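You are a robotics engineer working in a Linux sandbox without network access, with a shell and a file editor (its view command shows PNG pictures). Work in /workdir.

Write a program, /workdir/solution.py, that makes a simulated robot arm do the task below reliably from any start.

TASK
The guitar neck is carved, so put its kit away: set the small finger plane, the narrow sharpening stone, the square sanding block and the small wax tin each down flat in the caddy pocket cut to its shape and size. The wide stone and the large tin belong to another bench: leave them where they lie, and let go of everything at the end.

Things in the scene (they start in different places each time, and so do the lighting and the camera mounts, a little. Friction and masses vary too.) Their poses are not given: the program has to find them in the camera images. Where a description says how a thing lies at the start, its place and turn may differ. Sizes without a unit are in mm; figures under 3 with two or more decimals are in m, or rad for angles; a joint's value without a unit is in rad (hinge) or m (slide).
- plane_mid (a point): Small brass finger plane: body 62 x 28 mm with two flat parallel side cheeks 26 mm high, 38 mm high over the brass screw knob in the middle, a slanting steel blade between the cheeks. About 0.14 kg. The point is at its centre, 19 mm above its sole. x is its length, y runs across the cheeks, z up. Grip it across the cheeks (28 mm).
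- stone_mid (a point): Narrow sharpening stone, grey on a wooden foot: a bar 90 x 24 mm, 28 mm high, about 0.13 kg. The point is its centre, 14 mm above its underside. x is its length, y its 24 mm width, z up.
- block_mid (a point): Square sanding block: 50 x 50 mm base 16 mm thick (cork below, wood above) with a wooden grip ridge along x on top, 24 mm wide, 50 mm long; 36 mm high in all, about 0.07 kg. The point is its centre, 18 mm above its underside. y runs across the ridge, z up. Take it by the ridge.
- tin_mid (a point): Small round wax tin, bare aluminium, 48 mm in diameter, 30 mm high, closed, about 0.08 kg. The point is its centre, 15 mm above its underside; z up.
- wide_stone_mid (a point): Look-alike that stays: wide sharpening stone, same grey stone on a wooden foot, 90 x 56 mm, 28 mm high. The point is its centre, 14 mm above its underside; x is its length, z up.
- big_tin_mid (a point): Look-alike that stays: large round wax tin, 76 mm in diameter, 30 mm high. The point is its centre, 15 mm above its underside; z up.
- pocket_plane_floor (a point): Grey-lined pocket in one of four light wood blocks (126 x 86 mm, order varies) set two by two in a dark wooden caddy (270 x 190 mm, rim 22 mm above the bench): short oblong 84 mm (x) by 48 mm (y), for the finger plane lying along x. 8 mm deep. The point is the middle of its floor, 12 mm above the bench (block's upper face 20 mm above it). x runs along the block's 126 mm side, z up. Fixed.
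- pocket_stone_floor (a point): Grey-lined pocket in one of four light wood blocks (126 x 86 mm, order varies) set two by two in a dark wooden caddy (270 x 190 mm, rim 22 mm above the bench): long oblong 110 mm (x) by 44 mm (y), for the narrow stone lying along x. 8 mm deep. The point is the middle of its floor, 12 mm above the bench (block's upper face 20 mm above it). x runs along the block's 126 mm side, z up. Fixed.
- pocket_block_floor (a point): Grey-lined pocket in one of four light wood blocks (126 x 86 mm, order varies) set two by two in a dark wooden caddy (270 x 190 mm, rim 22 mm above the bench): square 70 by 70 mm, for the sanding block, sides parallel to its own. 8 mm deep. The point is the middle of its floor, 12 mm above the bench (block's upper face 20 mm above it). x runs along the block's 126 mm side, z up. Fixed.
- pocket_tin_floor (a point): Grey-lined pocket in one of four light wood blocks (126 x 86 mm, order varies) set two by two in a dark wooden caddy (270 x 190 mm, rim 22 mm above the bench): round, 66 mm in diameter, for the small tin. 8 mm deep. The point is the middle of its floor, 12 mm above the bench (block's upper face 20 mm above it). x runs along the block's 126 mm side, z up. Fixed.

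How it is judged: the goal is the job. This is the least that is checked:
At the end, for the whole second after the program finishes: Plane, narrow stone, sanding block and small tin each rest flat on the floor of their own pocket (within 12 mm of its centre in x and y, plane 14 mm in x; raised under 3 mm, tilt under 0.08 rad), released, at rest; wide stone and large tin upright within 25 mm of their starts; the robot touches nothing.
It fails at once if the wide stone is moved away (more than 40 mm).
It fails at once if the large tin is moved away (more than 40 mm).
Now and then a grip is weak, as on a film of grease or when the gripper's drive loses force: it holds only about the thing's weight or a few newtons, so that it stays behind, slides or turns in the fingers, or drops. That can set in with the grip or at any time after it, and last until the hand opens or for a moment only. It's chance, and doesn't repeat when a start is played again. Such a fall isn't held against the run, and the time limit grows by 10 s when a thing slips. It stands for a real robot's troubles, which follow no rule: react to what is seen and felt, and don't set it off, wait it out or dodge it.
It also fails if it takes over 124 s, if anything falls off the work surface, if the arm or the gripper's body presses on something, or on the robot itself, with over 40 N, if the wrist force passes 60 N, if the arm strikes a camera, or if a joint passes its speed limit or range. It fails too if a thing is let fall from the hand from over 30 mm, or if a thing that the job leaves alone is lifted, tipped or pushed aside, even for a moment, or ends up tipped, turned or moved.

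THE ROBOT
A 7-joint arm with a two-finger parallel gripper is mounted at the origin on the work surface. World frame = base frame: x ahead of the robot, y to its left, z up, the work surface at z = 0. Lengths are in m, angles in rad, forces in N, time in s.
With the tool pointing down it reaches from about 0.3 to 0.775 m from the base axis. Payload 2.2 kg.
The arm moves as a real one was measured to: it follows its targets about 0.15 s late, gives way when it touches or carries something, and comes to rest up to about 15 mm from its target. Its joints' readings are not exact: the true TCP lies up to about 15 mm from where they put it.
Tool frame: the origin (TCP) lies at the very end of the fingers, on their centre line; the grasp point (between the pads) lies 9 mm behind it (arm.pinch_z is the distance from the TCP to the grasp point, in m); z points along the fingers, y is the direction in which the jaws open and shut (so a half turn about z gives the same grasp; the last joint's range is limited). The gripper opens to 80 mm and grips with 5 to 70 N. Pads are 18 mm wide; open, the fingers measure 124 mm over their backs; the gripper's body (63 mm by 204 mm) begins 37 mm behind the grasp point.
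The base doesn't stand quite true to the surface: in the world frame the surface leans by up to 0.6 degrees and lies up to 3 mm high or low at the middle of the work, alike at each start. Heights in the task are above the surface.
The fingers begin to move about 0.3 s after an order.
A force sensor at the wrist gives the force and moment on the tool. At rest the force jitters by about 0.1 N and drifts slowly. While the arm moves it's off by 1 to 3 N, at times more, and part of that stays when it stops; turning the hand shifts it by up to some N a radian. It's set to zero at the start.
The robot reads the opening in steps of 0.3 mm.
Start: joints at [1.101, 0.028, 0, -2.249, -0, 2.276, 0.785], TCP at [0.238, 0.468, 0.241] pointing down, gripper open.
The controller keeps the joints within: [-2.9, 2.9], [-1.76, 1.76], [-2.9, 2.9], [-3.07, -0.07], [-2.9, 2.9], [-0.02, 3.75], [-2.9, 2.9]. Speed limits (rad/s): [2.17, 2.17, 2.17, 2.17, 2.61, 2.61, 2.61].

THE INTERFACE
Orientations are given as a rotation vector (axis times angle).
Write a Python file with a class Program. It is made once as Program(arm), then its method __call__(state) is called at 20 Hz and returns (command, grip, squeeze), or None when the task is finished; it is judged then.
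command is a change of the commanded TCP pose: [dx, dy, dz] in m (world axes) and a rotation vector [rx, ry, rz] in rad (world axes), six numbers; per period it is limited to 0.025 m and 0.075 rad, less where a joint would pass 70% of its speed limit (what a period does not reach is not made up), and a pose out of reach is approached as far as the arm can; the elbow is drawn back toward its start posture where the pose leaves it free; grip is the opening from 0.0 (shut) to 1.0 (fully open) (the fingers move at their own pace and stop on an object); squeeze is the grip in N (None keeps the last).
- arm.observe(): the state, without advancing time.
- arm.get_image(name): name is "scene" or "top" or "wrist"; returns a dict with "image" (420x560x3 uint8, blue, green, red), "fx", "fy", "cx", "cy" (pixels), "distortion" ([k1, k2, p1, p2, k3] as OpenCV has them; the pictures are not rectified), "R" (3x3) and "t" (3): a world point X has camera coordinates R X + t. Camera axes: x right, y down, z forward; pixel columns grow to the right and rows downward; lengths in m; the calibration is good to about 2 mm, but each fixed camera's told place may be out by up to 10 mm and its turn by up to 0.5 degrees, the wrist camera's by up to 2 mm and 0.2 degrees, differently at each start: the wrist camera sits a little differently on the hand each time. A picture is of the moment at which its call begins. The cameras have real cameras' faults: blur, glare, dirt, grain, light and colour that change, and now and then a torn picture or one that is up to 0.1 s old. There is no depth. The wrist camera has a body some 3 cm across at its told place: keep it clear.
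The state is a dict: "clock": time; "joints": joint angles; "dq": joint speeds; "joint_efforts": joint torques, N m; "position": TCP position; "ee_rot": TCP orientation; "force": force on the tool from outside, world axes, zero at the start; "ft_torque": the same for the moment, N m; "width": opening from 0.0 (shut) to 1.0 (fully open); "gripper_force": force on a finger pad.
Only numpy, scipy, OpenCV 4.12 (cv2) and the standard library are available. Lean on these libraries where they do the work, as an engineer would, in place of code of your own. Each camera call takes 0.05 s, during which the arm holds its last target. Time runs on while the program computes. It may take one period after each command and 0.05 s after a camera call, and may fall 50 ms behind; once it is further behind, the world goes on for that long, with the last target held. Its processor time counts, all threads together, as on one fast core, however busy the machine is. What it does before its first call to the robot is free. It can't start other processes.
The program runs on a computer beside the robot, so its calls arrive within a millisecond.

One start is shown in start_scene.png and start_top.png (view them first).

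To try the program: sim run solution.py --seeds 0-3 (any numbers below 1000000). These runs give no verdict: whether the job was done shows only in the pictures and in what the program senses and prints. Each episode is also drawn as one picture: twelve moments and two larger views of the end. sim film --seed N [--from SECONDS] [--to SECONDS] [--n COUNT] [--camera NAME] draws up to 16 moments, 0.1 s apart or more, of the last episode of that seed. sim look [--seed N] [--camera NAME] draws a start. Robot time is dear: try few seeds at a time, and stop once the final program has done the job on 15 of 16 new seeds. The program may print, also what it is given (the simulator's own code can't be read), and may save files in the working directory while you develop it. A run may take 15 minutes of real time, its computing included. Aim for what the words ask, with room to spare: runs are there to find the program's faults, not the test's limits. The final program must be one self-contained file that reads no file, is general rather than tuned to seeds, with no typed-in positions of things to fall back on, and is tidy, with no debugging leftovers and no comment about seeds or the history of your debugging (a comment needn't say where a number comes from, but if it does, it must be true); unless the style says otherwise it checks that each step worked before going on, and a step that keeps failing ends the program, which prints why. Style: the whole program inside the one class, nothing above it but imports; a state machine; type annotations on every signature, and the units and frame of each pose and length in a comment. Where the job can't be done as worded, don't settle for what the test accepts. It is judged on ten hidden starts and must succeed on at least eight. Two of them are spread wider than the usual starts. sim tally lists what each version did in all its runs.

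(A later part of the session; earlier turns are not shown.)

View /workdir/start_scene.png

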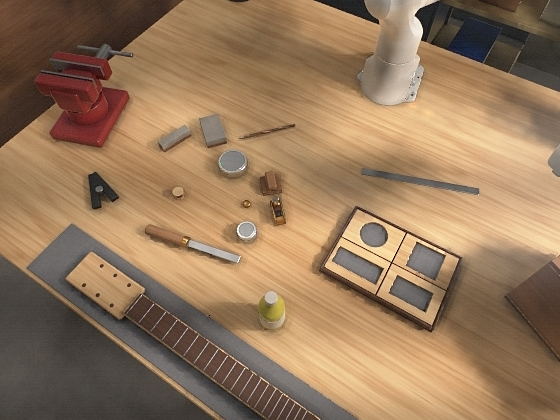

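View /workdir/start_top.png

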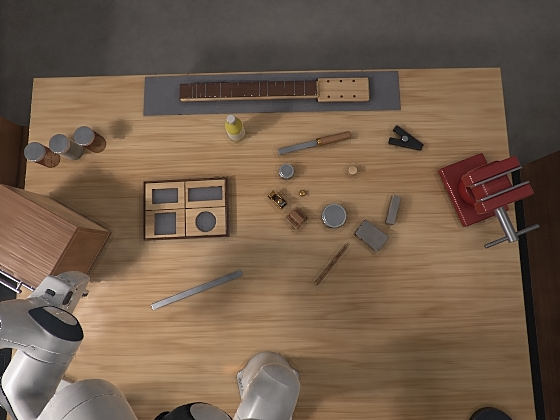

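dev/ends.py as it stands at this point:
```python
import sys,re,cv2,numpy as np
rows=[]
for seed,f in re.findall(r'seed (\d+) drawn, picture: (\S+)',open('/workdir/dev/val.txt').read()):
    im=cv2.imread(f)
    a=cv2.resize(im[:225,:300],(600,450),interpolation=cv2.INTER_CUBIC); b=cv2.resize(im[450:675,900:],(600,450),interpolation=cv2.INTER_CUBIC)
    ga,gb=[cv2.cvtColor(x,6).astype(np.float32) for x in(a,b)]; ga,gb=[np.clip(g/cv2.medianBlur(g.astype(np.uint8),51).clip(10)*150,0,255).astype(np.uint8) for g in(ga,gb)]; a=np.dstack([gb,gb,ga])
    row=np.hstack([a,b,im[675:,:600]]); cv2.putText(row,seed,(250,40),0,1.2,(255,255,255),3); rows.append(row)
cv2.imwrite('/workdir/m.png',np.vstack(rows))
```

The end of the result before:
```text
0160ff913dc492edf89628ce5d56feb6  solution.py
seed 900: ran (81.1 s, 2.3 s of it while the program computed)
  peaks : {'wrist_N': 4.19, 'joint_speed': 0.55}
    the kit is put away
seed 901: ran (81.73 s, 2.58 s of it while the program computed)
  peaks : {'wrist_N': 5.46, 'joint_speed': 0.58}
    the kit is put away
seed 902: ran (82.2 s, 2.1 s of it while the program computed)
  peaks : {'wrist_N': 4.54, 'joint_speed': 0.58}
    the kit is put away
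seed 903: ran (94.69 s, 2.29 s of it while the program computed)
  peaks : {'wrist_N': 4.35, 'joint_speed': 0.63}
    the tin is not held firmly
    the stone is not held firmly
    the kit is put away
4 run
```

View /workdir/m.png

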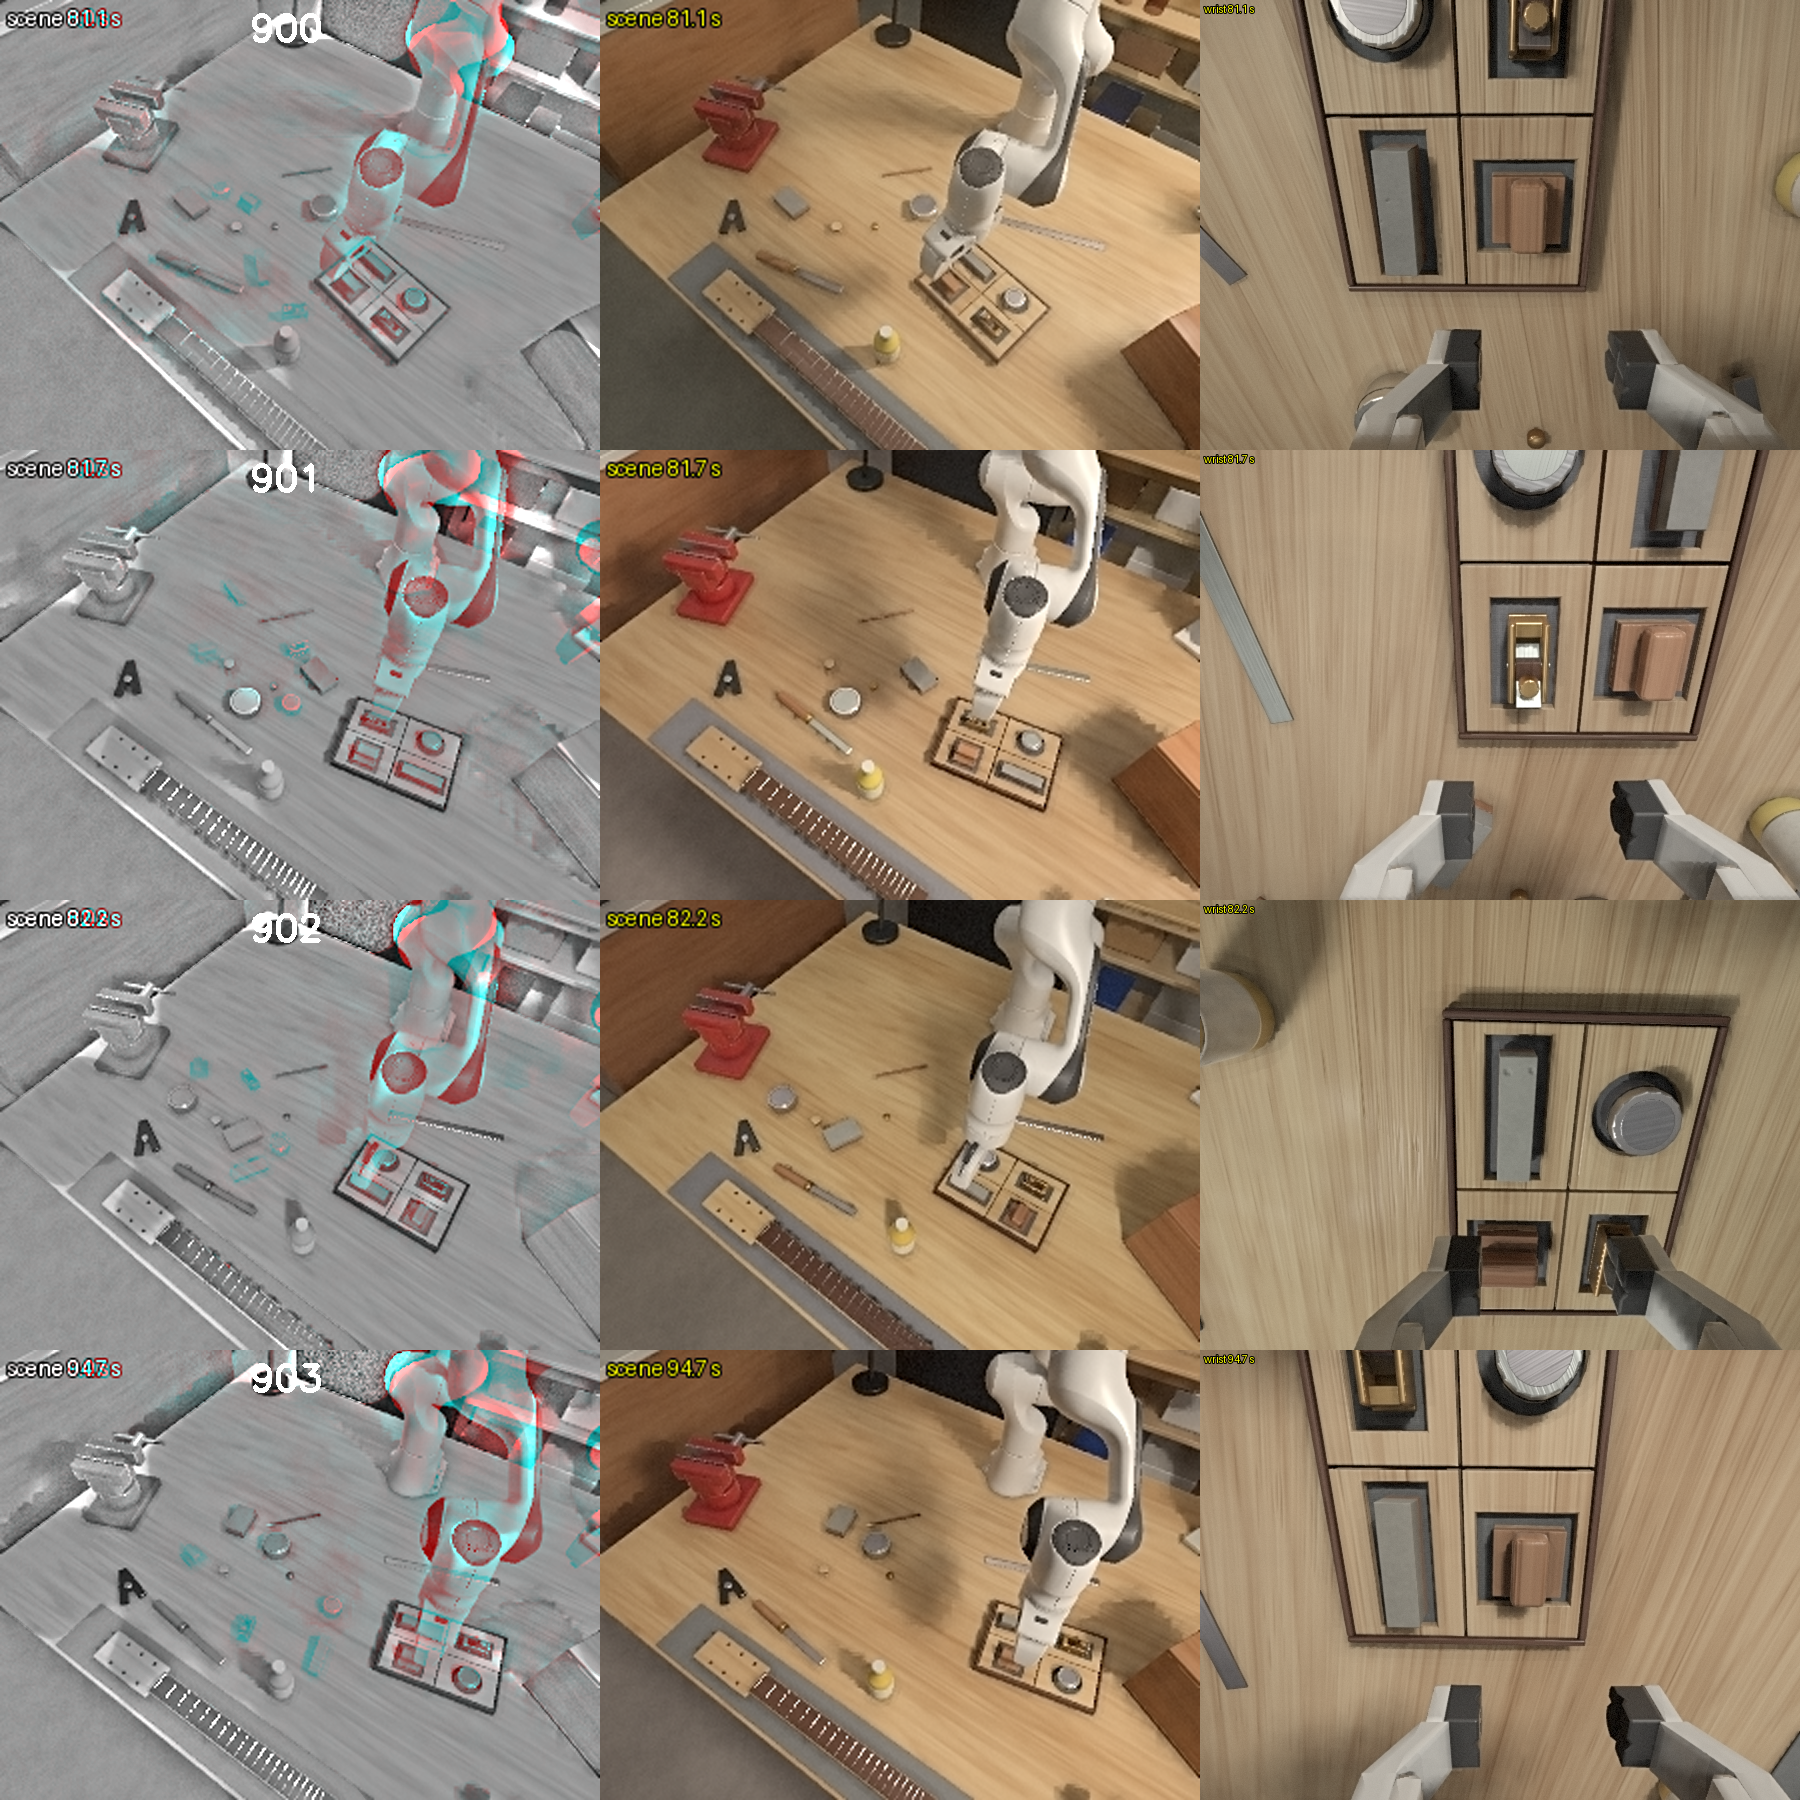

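```bash
cd /workdir && sim run solution.py --seeds 904-907 | tee dev/val.txt | grep -v -E "drawn|printed:" | sed 's/(forces.*limit)//'; python3 dev/ends.py
```

View /workdir/m.png

```text
seed 904: ran (79.18 s, 1.97 s of it while the program computed)
  peaks : {'wrist_N': 4.53, 'joint_speed': 0.58}
    the kit is put away
seed 905: ran (96.62 s, 1.87 s of it while the program computed)
  peaks : {'wrist_N': 4.78, 'joint_speed': 0.57}
    the tin is not held firmly
    the tin is not held firmly
    the tin was lost on the way to its pocket
    the kit is put away
seed 906: ran (80.28 s, 2.77 s of it while the program computed)
  peaks : {'wrist_N': 6.32, 'joint_speed': 0.6}
    the kit is put away
seed 907: ran (92.65 s, 2.4 s of it while the program computed)
  peaks : {'wrist_N': 4.33, 'joint_speed': 0.48}
    the block is not held firmly
    the block is not held firmly
    the kit is put away
4 run
```

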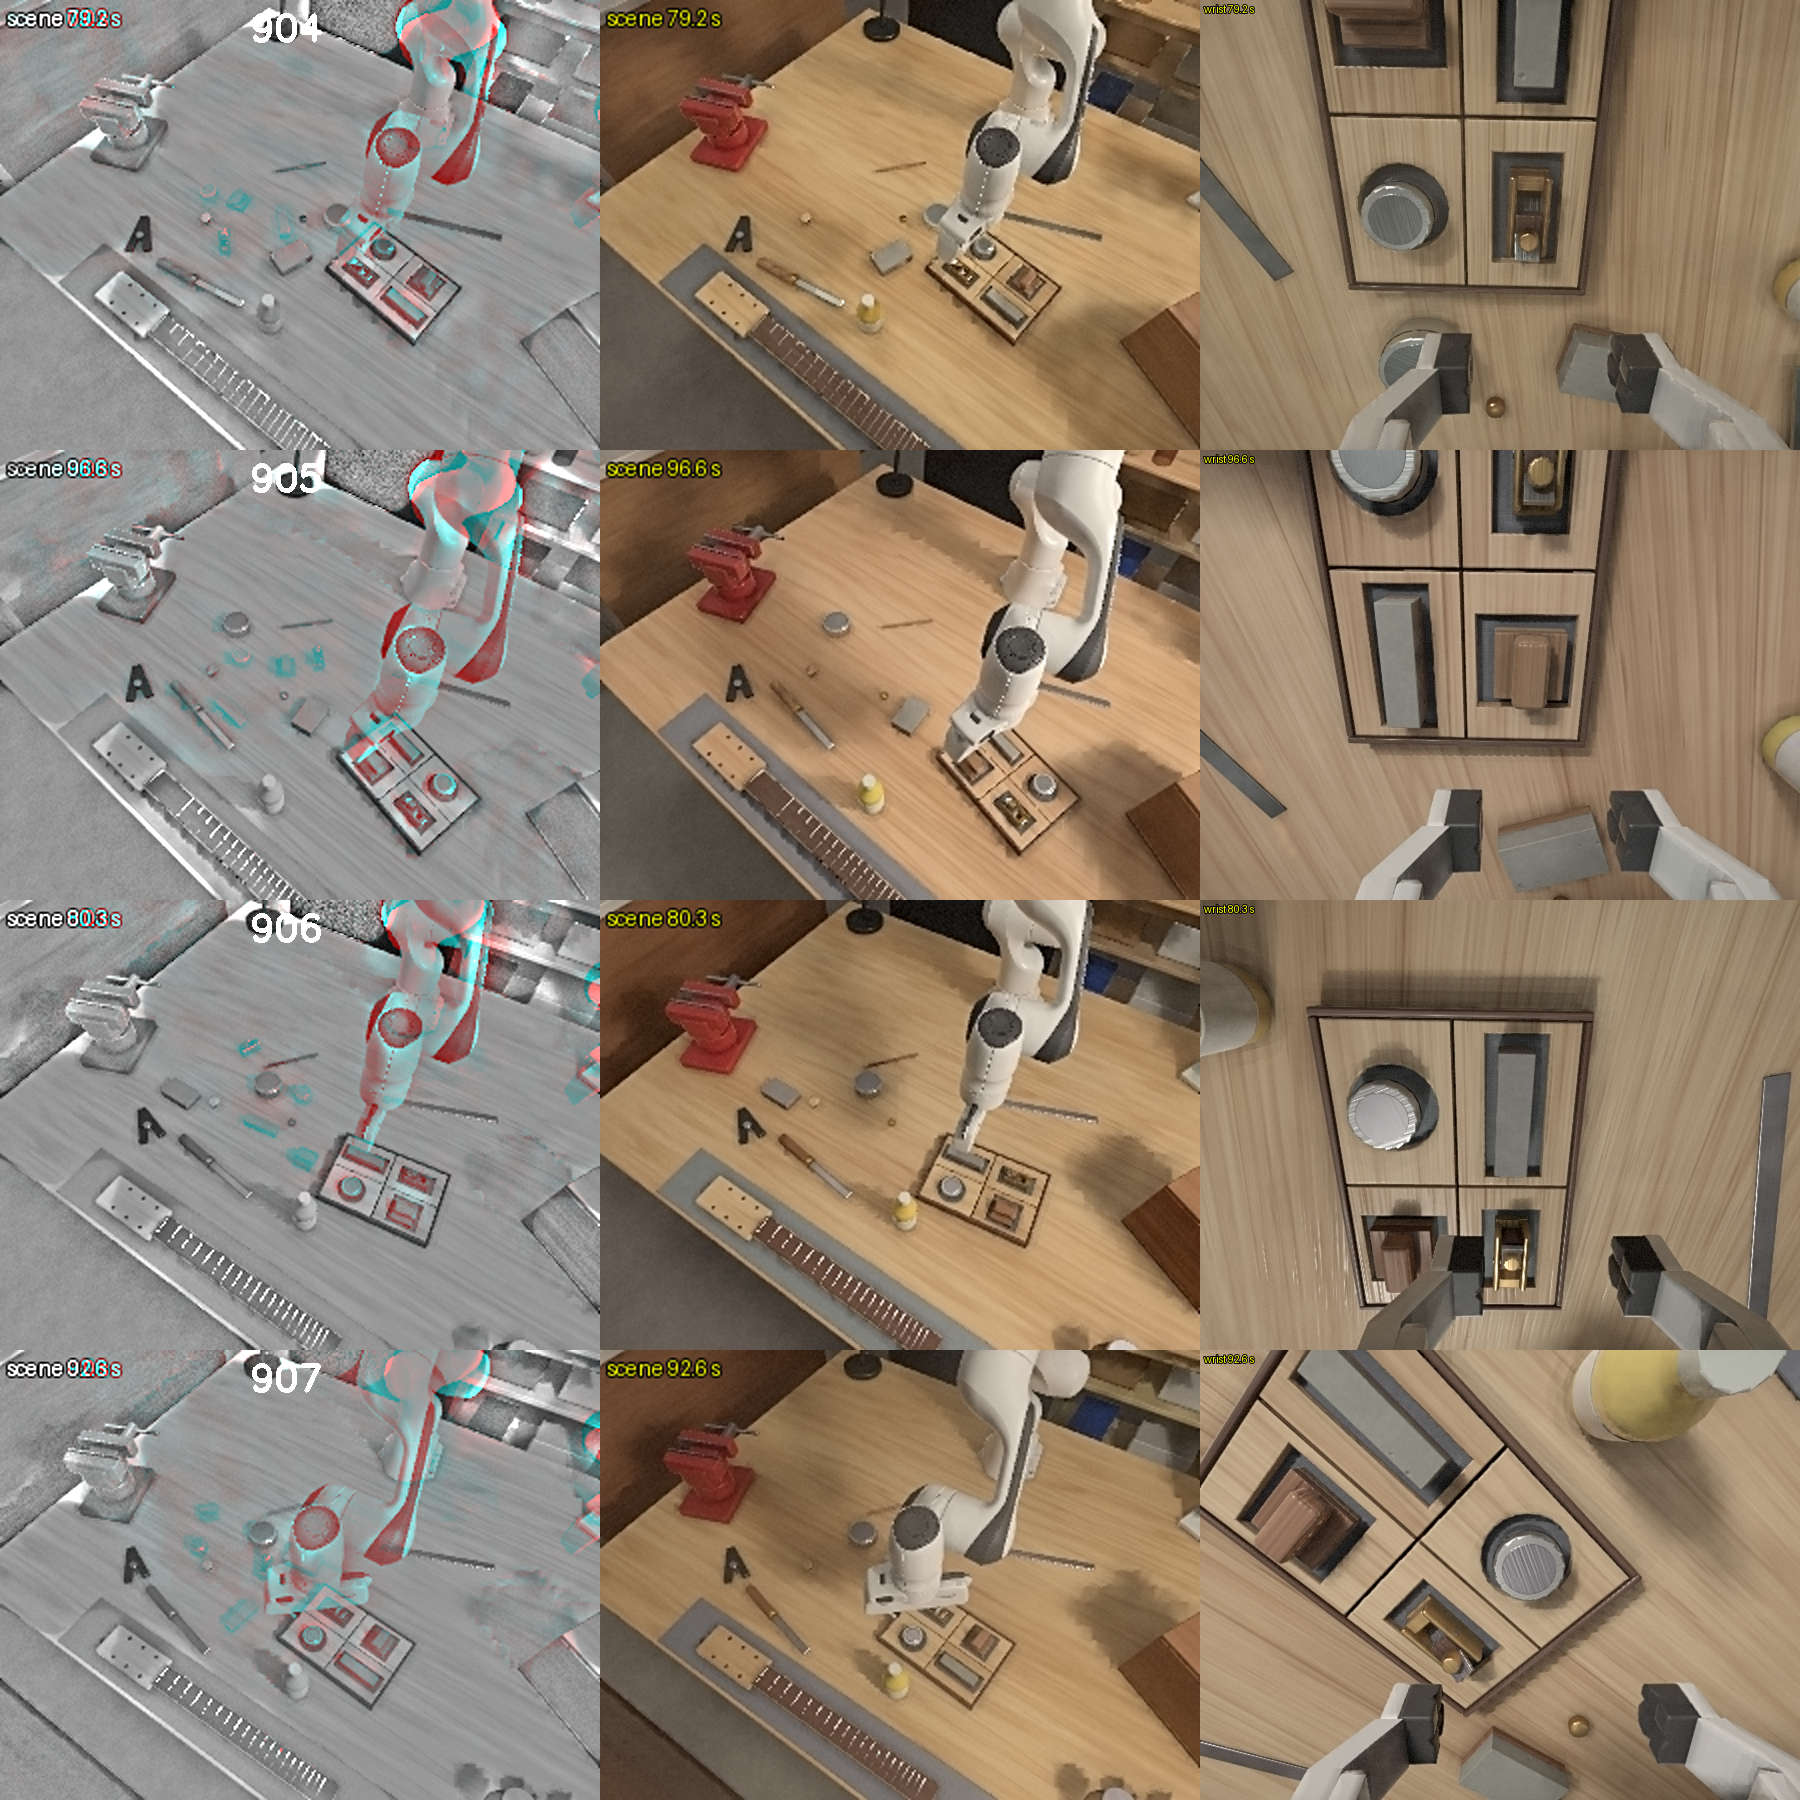

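```bash
cd /workdir && sim run solution.py --seeds 908-911 | tee dev/val.txt | grep -v -E "drawn|printed:" | sed 's/(forces.*limit)//'; python3 dev/ends.py
```

View /workdir/m.png

```text
seed 908: ran (93.17 s, 2.72 s of it while the program computed)
  peaks : {'wrist_N': 5.33, 'joint_speed': 0.56}
    the tin is not held firmly
    the kit is put away
seed 909: ran (88.18 s, 2.68 s of it while the program computed)
  peaks : {'wrist_N': 4.71, 'joint_speed': 0.58}
    the block is not held firmly
    the kit is put away
seed 910: ran (80.71 s, 2.96 s of it while the program computed)
  peaks : {'wrist_N': 5.44, 'joint_speed': 0.59}
    the kit is put away
seed 911: ran (79.44 s, 3.09 s of it while the program computed)
  peaks : {'wrist_N': 4.51, 'joint_speed': 0.59}
    the kit is put away
4 run
```

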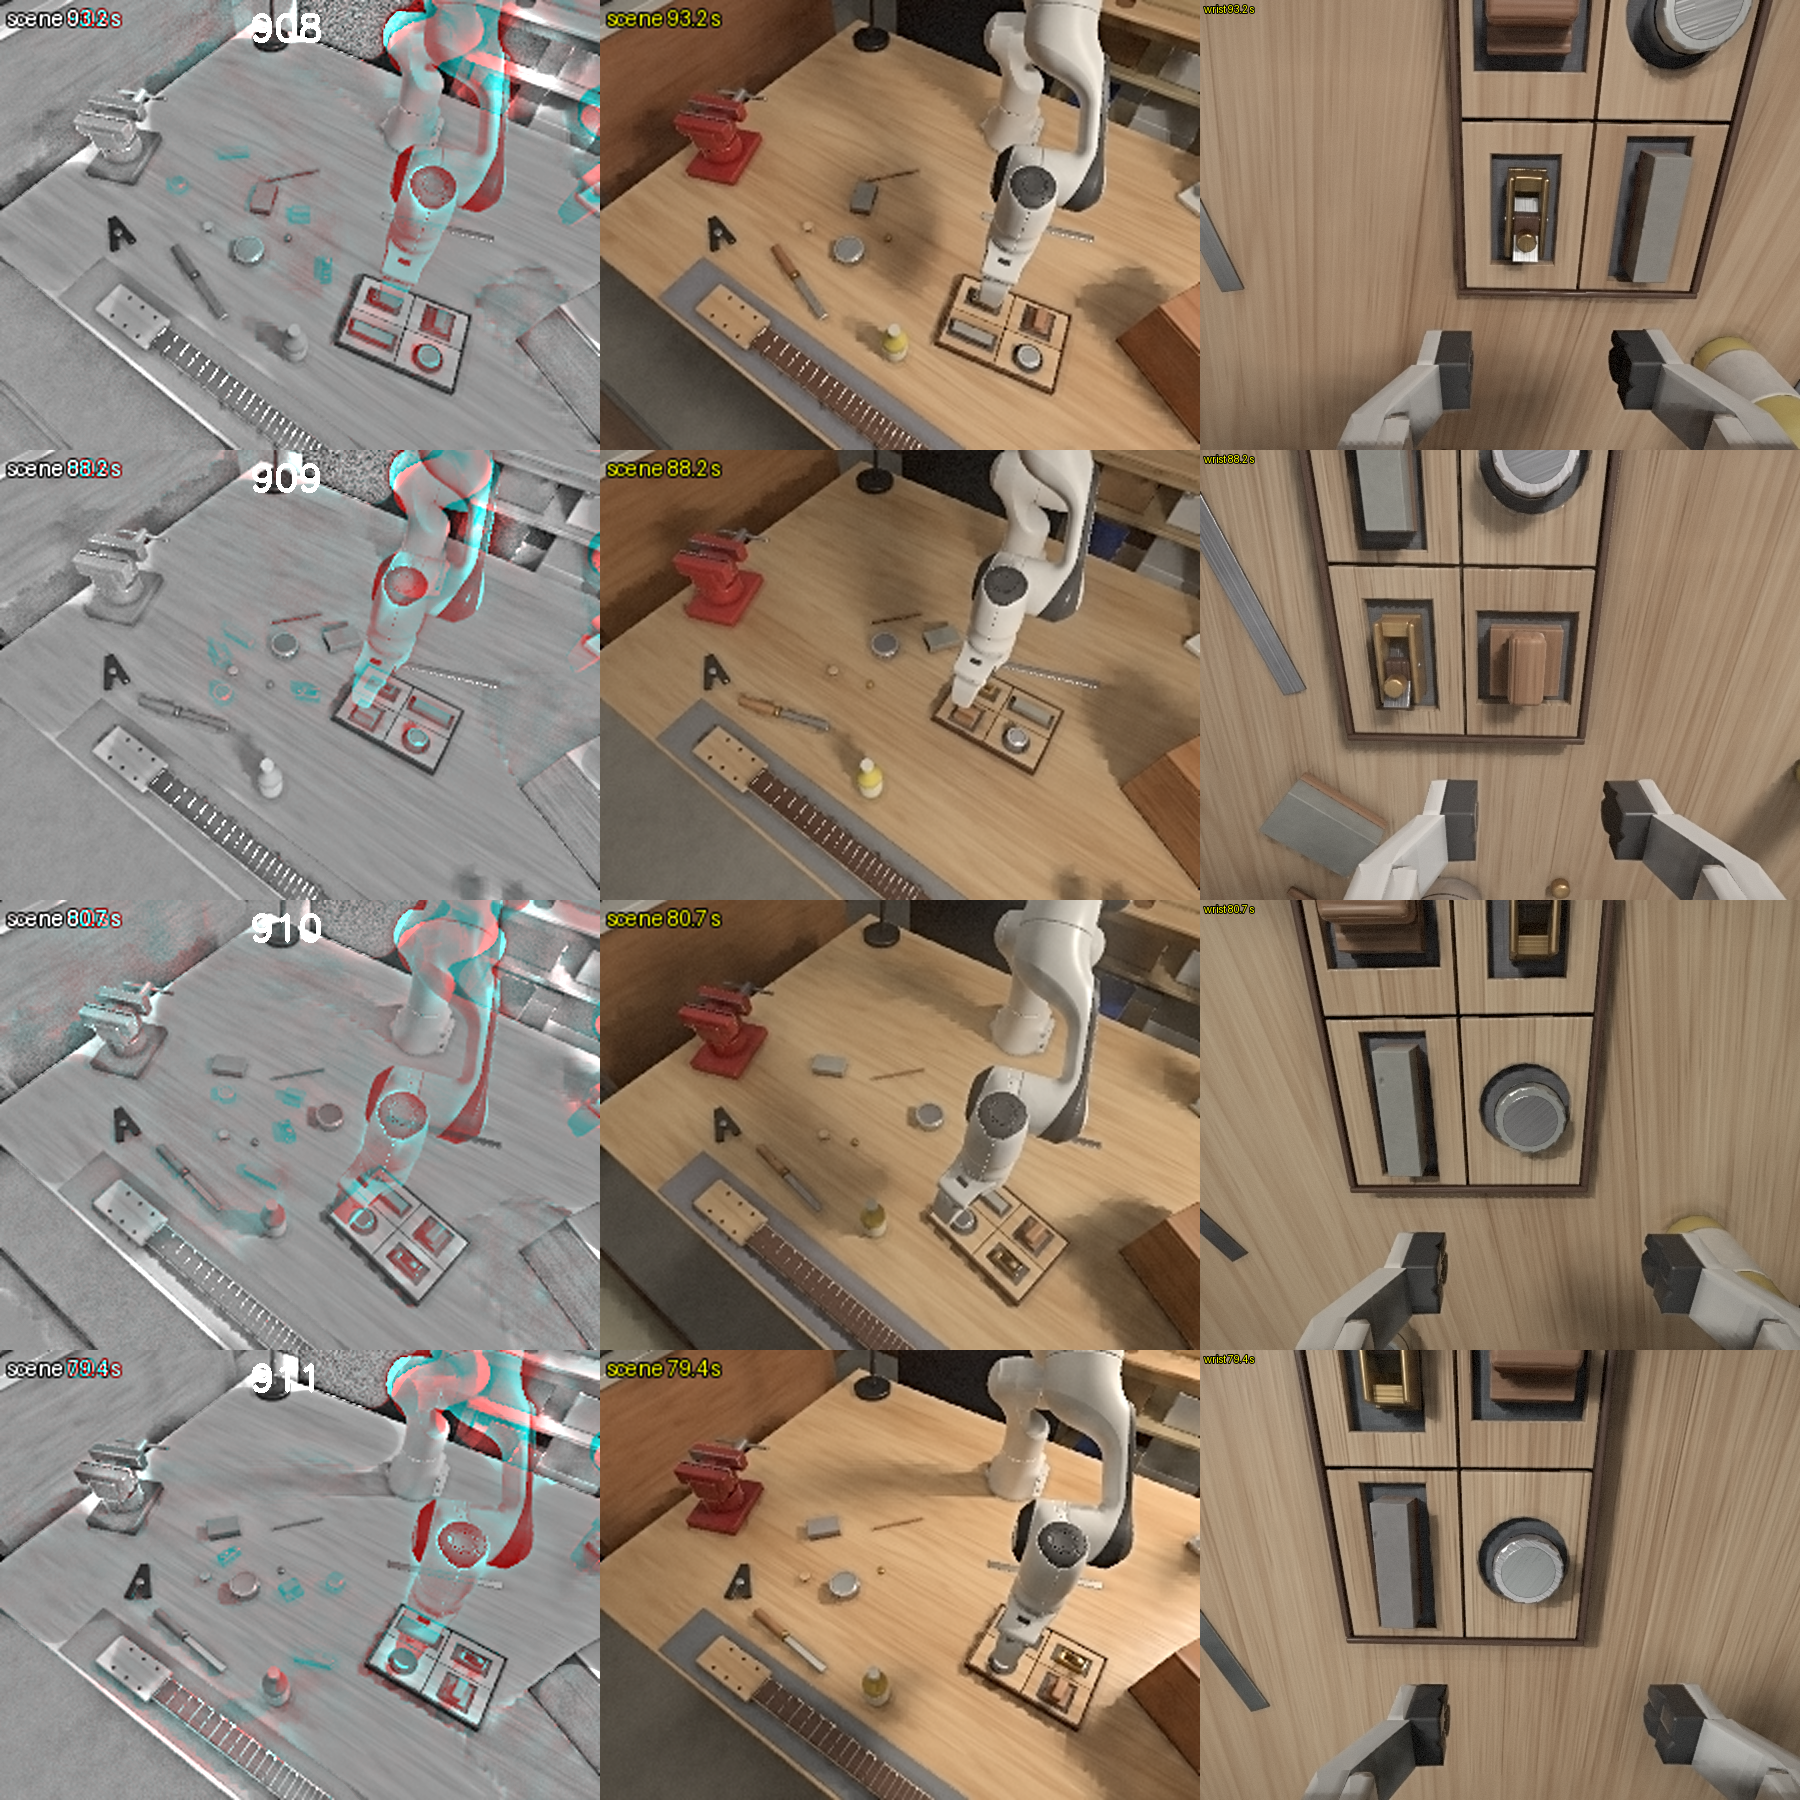

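```bash
cd /workdir && sim run solution.py --seeds 912-915 | tee dev/val.txt | grep -v -E "drawn|printed:" | sed 's/(forces.*limit)//'; python3 dev/ends.py
```

View /workdir/m.png

```text
seed 912: ran (54.82 s, 8.12 s of it while the program computed)
  peaks : {'wrist_N': 34.28, 'joint_speed': 0.56}
    giving up: the hand met something above the block
seed 913: ran (107.74 s, 3.79 s of it while the program computed)
  peaks : {'wrist_N': 4.69, 'joint_speed': 0.67}
    the tin is not held firmly
    the kit is put away
seed 914: ran (76.7 s, 1.8 s of it while the program computed)
  peaks : {'wrist_N': 4.73, 'joint_speed': 0.56}
    the kit is put away
seed 915: ran (81.47 s, 2.07 s of it while the program computed)
  peaks : {'wrist_N': 4.74, 'joint_speed': 0.57}
    the kit is put away
4 run
```

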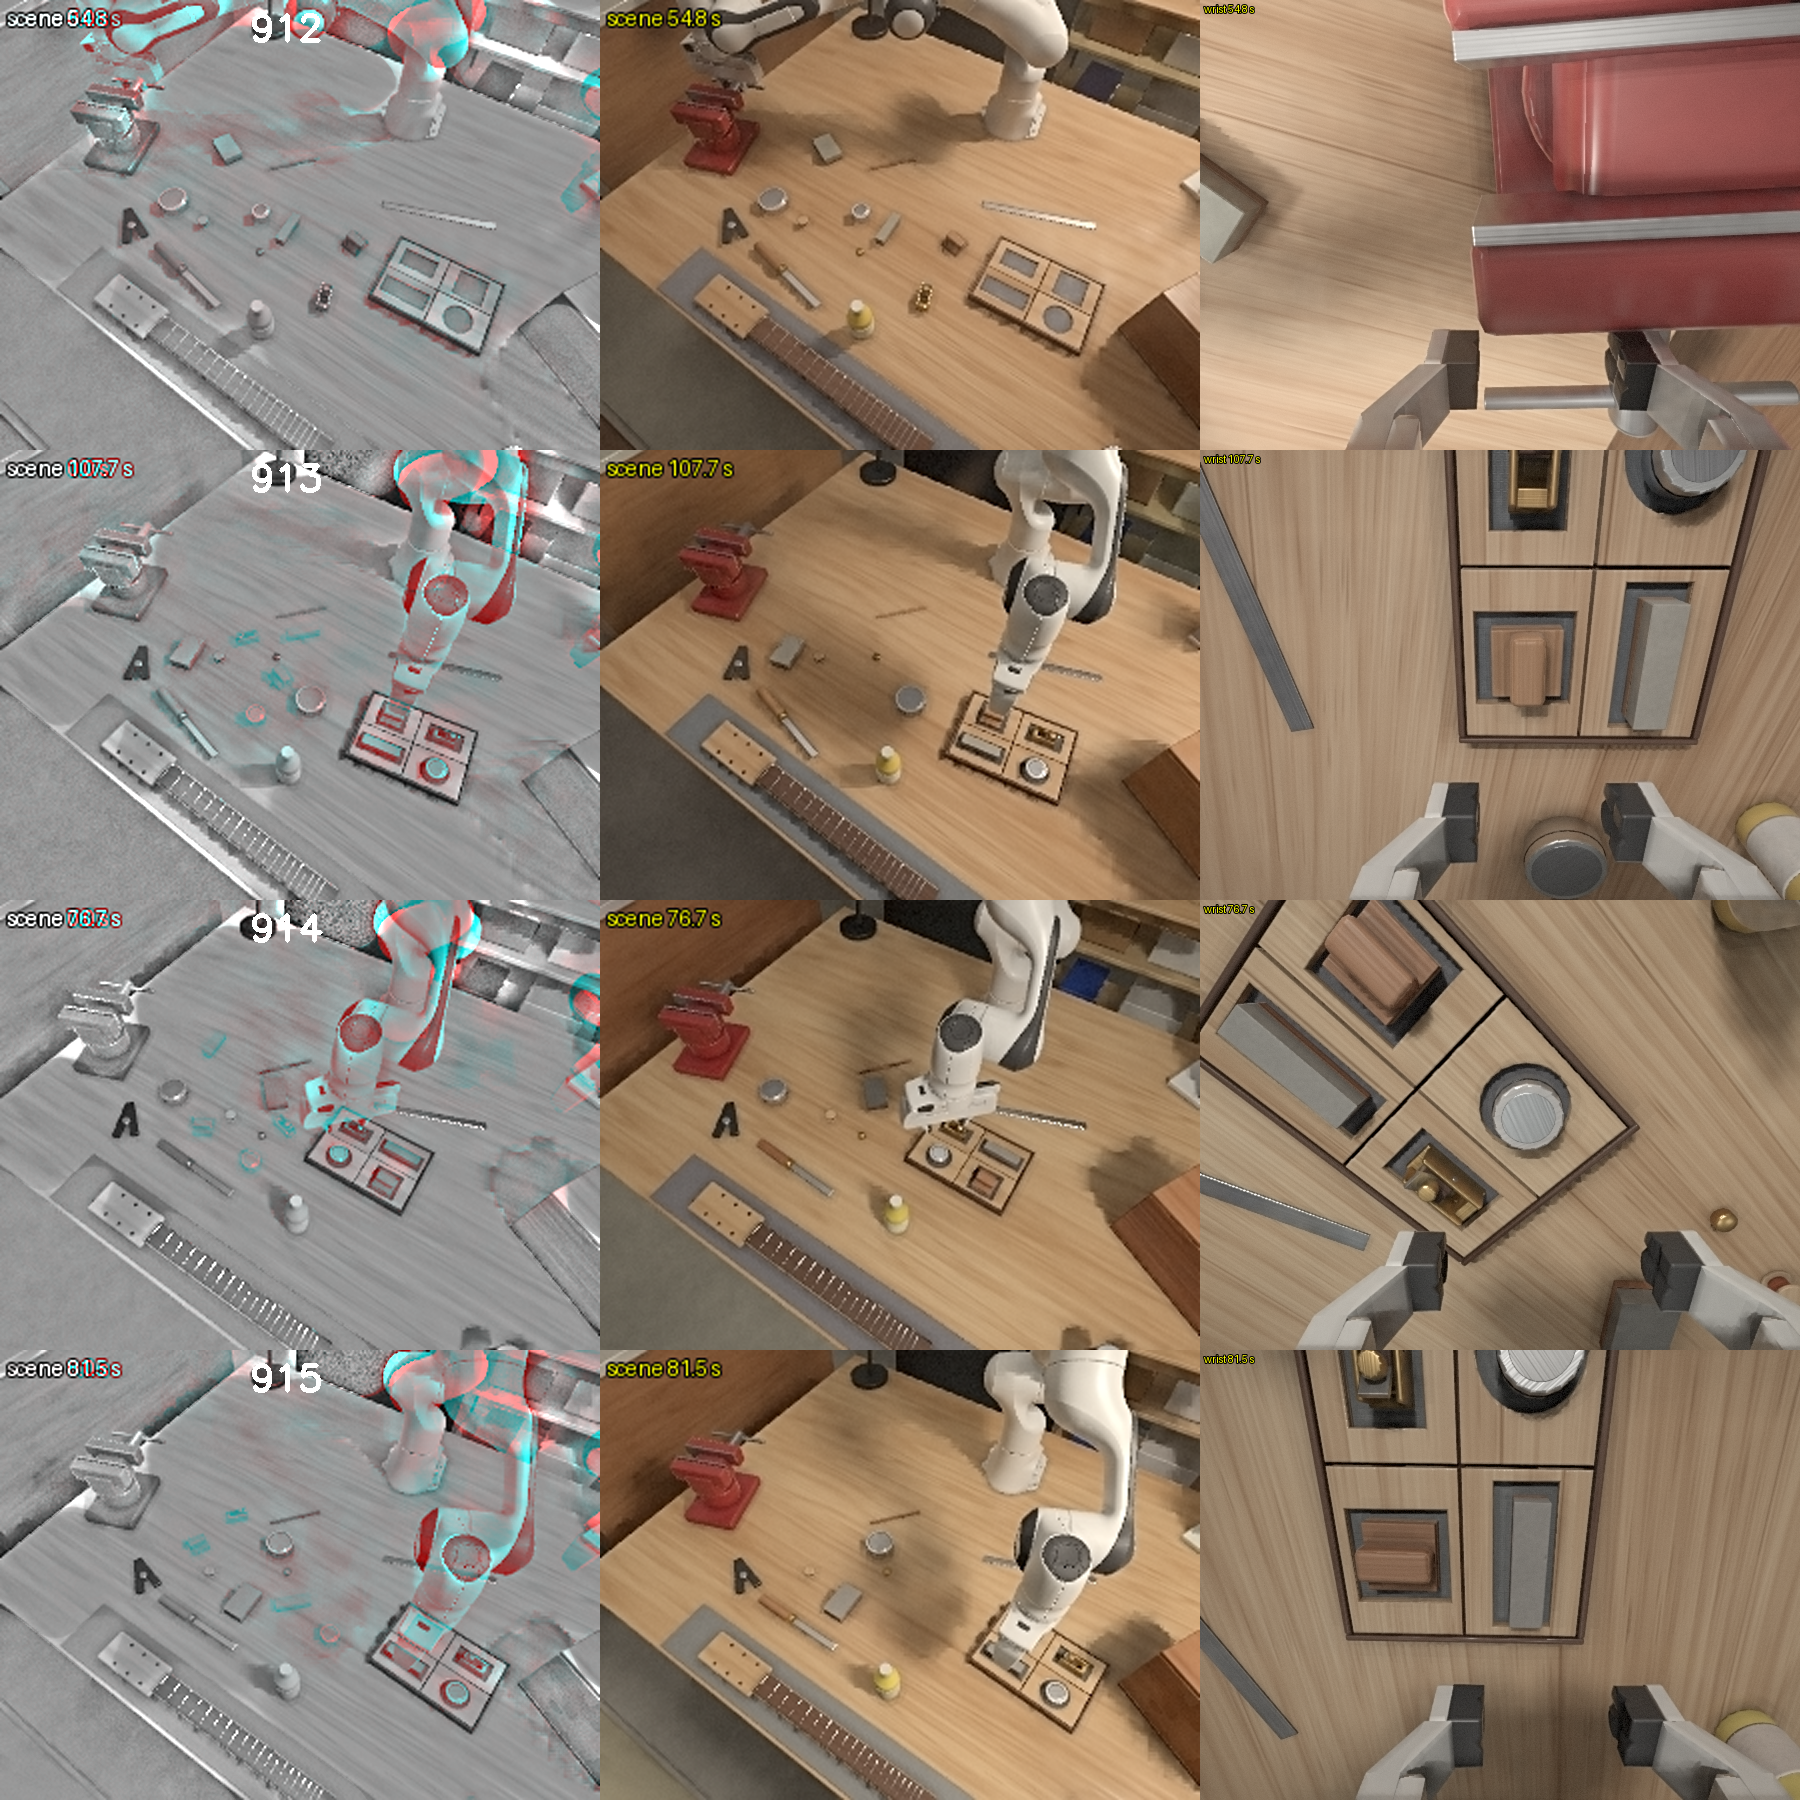

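```bash
cd /workdir && sim film --seed 912 --from 0 --to 54 --n 16 --camera wrist | awk '{print $NF}' | xargs -I{} cp {} m2.png; sim film --seed 913 --from 8 --to 107 --n 16 --camera wrist | awk '{print $NF}' | xargs -I{} cp {} m.png; md5sum solution.py; sim tally | tail -40; python3 - <<'E'
import ast
t=ast.parse(open('/workdir/solution.py').read())
print([n.name for n in ast.walk(t) if isinstance(n,ast.FunctionDef) and (n.returns is None or any(a.annotation is None and a.arg!='self' for a in n.args.args))],{type(n).__name__ for n in t.body})
E
grep -n -i -E "seed|debug|open\(|pickle" solution.py
```

View /workdir/m2.png

View /workdir/m.png

```text
0160ff913dc492edf89628ce5d56feb6  solution.py
versions 1-13: 42 runs
version 14, dev/logged.py: 1 runs, on seeds 307; peak wrist force 4 N, highest fall 0 mm, largest shift of a thing to be left alone 0 mm
version 15, solution.py: 4 runs, on seeds 400-403; peak wrist force 4 N, highest fall 0 mm, largest shift of a thing to be left alone 0 mm
version 16, dev/surv.py: 1 runs, on seeds 400; peak wrist force 3 N, highest fall 0 mm, largest shift of a thing to be left alone 0 mm
version 17, dev/surv.py: 16 runs, on seeds 500-515; peak wrist force 3 N, highest fall 0 mm, largest shift of a thing to be left alone 0 mm
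version 18, dev/logged.py: 2 runs, on seeds 400,515; peak wrist force 5 N, highest fall 0 mm, largest shift of a thing to be left alone 0 mm
version 19, solution.py: 8 runs, on seeds 515,600-606; peak wrist force 6 N, highest fall 2 mm, largest shift of a thing to be left alone 0 mm
version 20, dev/cut.py: 1 runs, on seeds 603; peak wrist force 5 N, highest fall 0 mm, largest shift of a thing to be left alone 0 mm
version 21, solution.py: 17 runs, on seeds 603,700-715; peak wrist force 32 N, highest fall 6 mm, largest shift of a thing to be left alone 15 mm
version 22, dev/surv.py: 2 runs, on seeds 711,715; peak wrist force 3 N, highest fall 0 mm, largest shift of a thing to be left alone 0 mm
version 23, dev/surv.py: 24 runs, on seeds 800-823; peak wrist force 3 N, highest fall 0 mm, largest shift of a thing to be left alone 0 mm
version 24, dev/logged.py: 3 runs, on seeds 711,715,805; peak wrist force 5 N, highest fall 0 mm, largest shift of a thing to be left alone 0 mm
version 25, solution.py as it stands: 16 runs, on seeds 900-915; peak wrist force 34 N, highest fall 22 mm, largest shift of a thing to be left alone 0 mm
[] {'Import', 'ImportFrom', 'ClassDef'}
```

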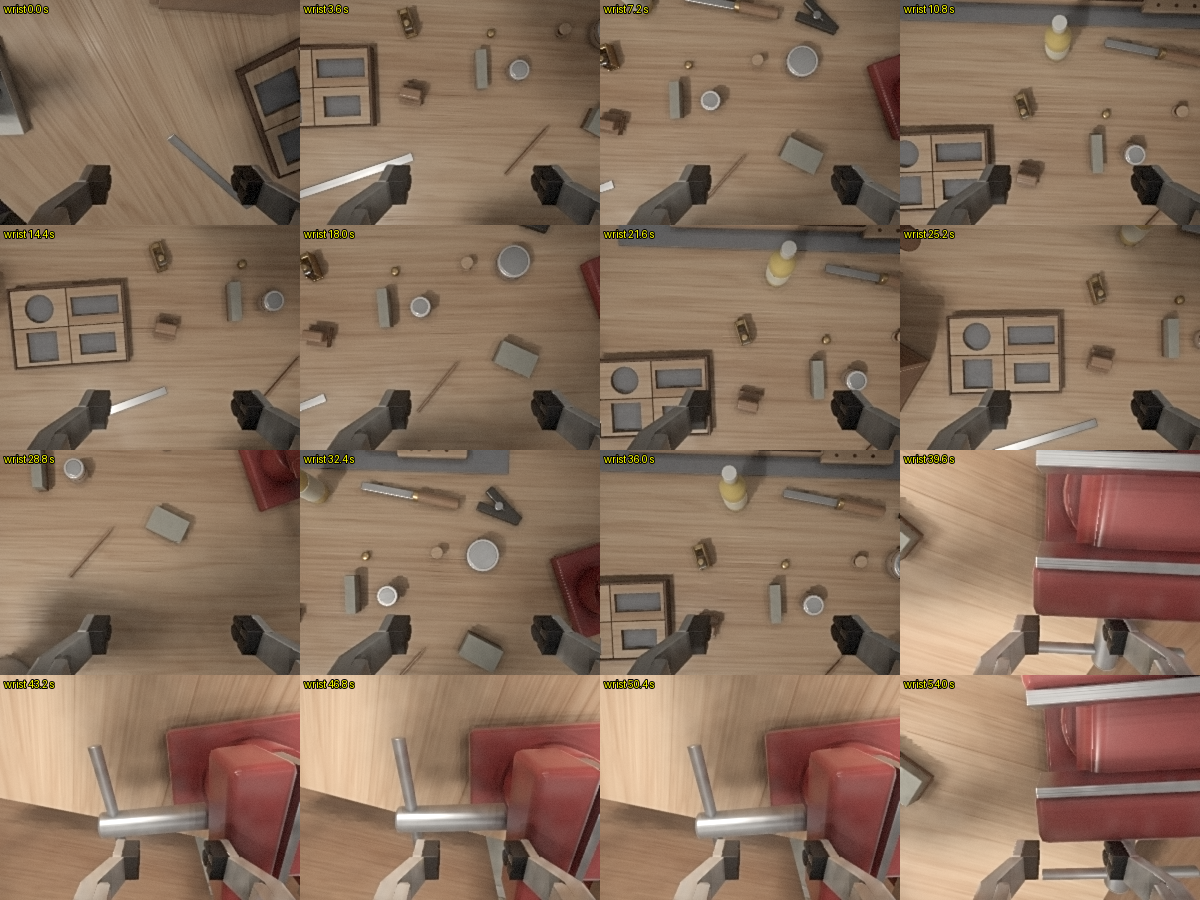

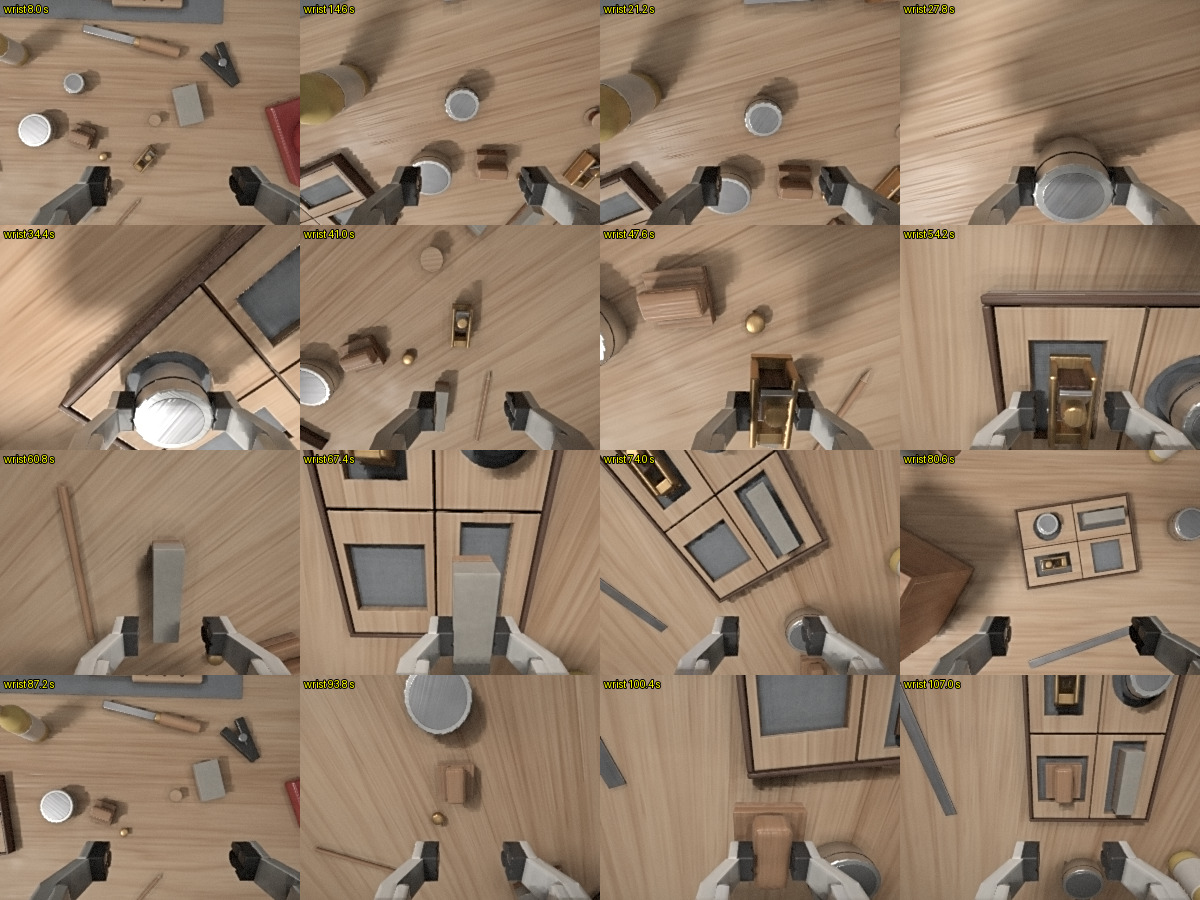

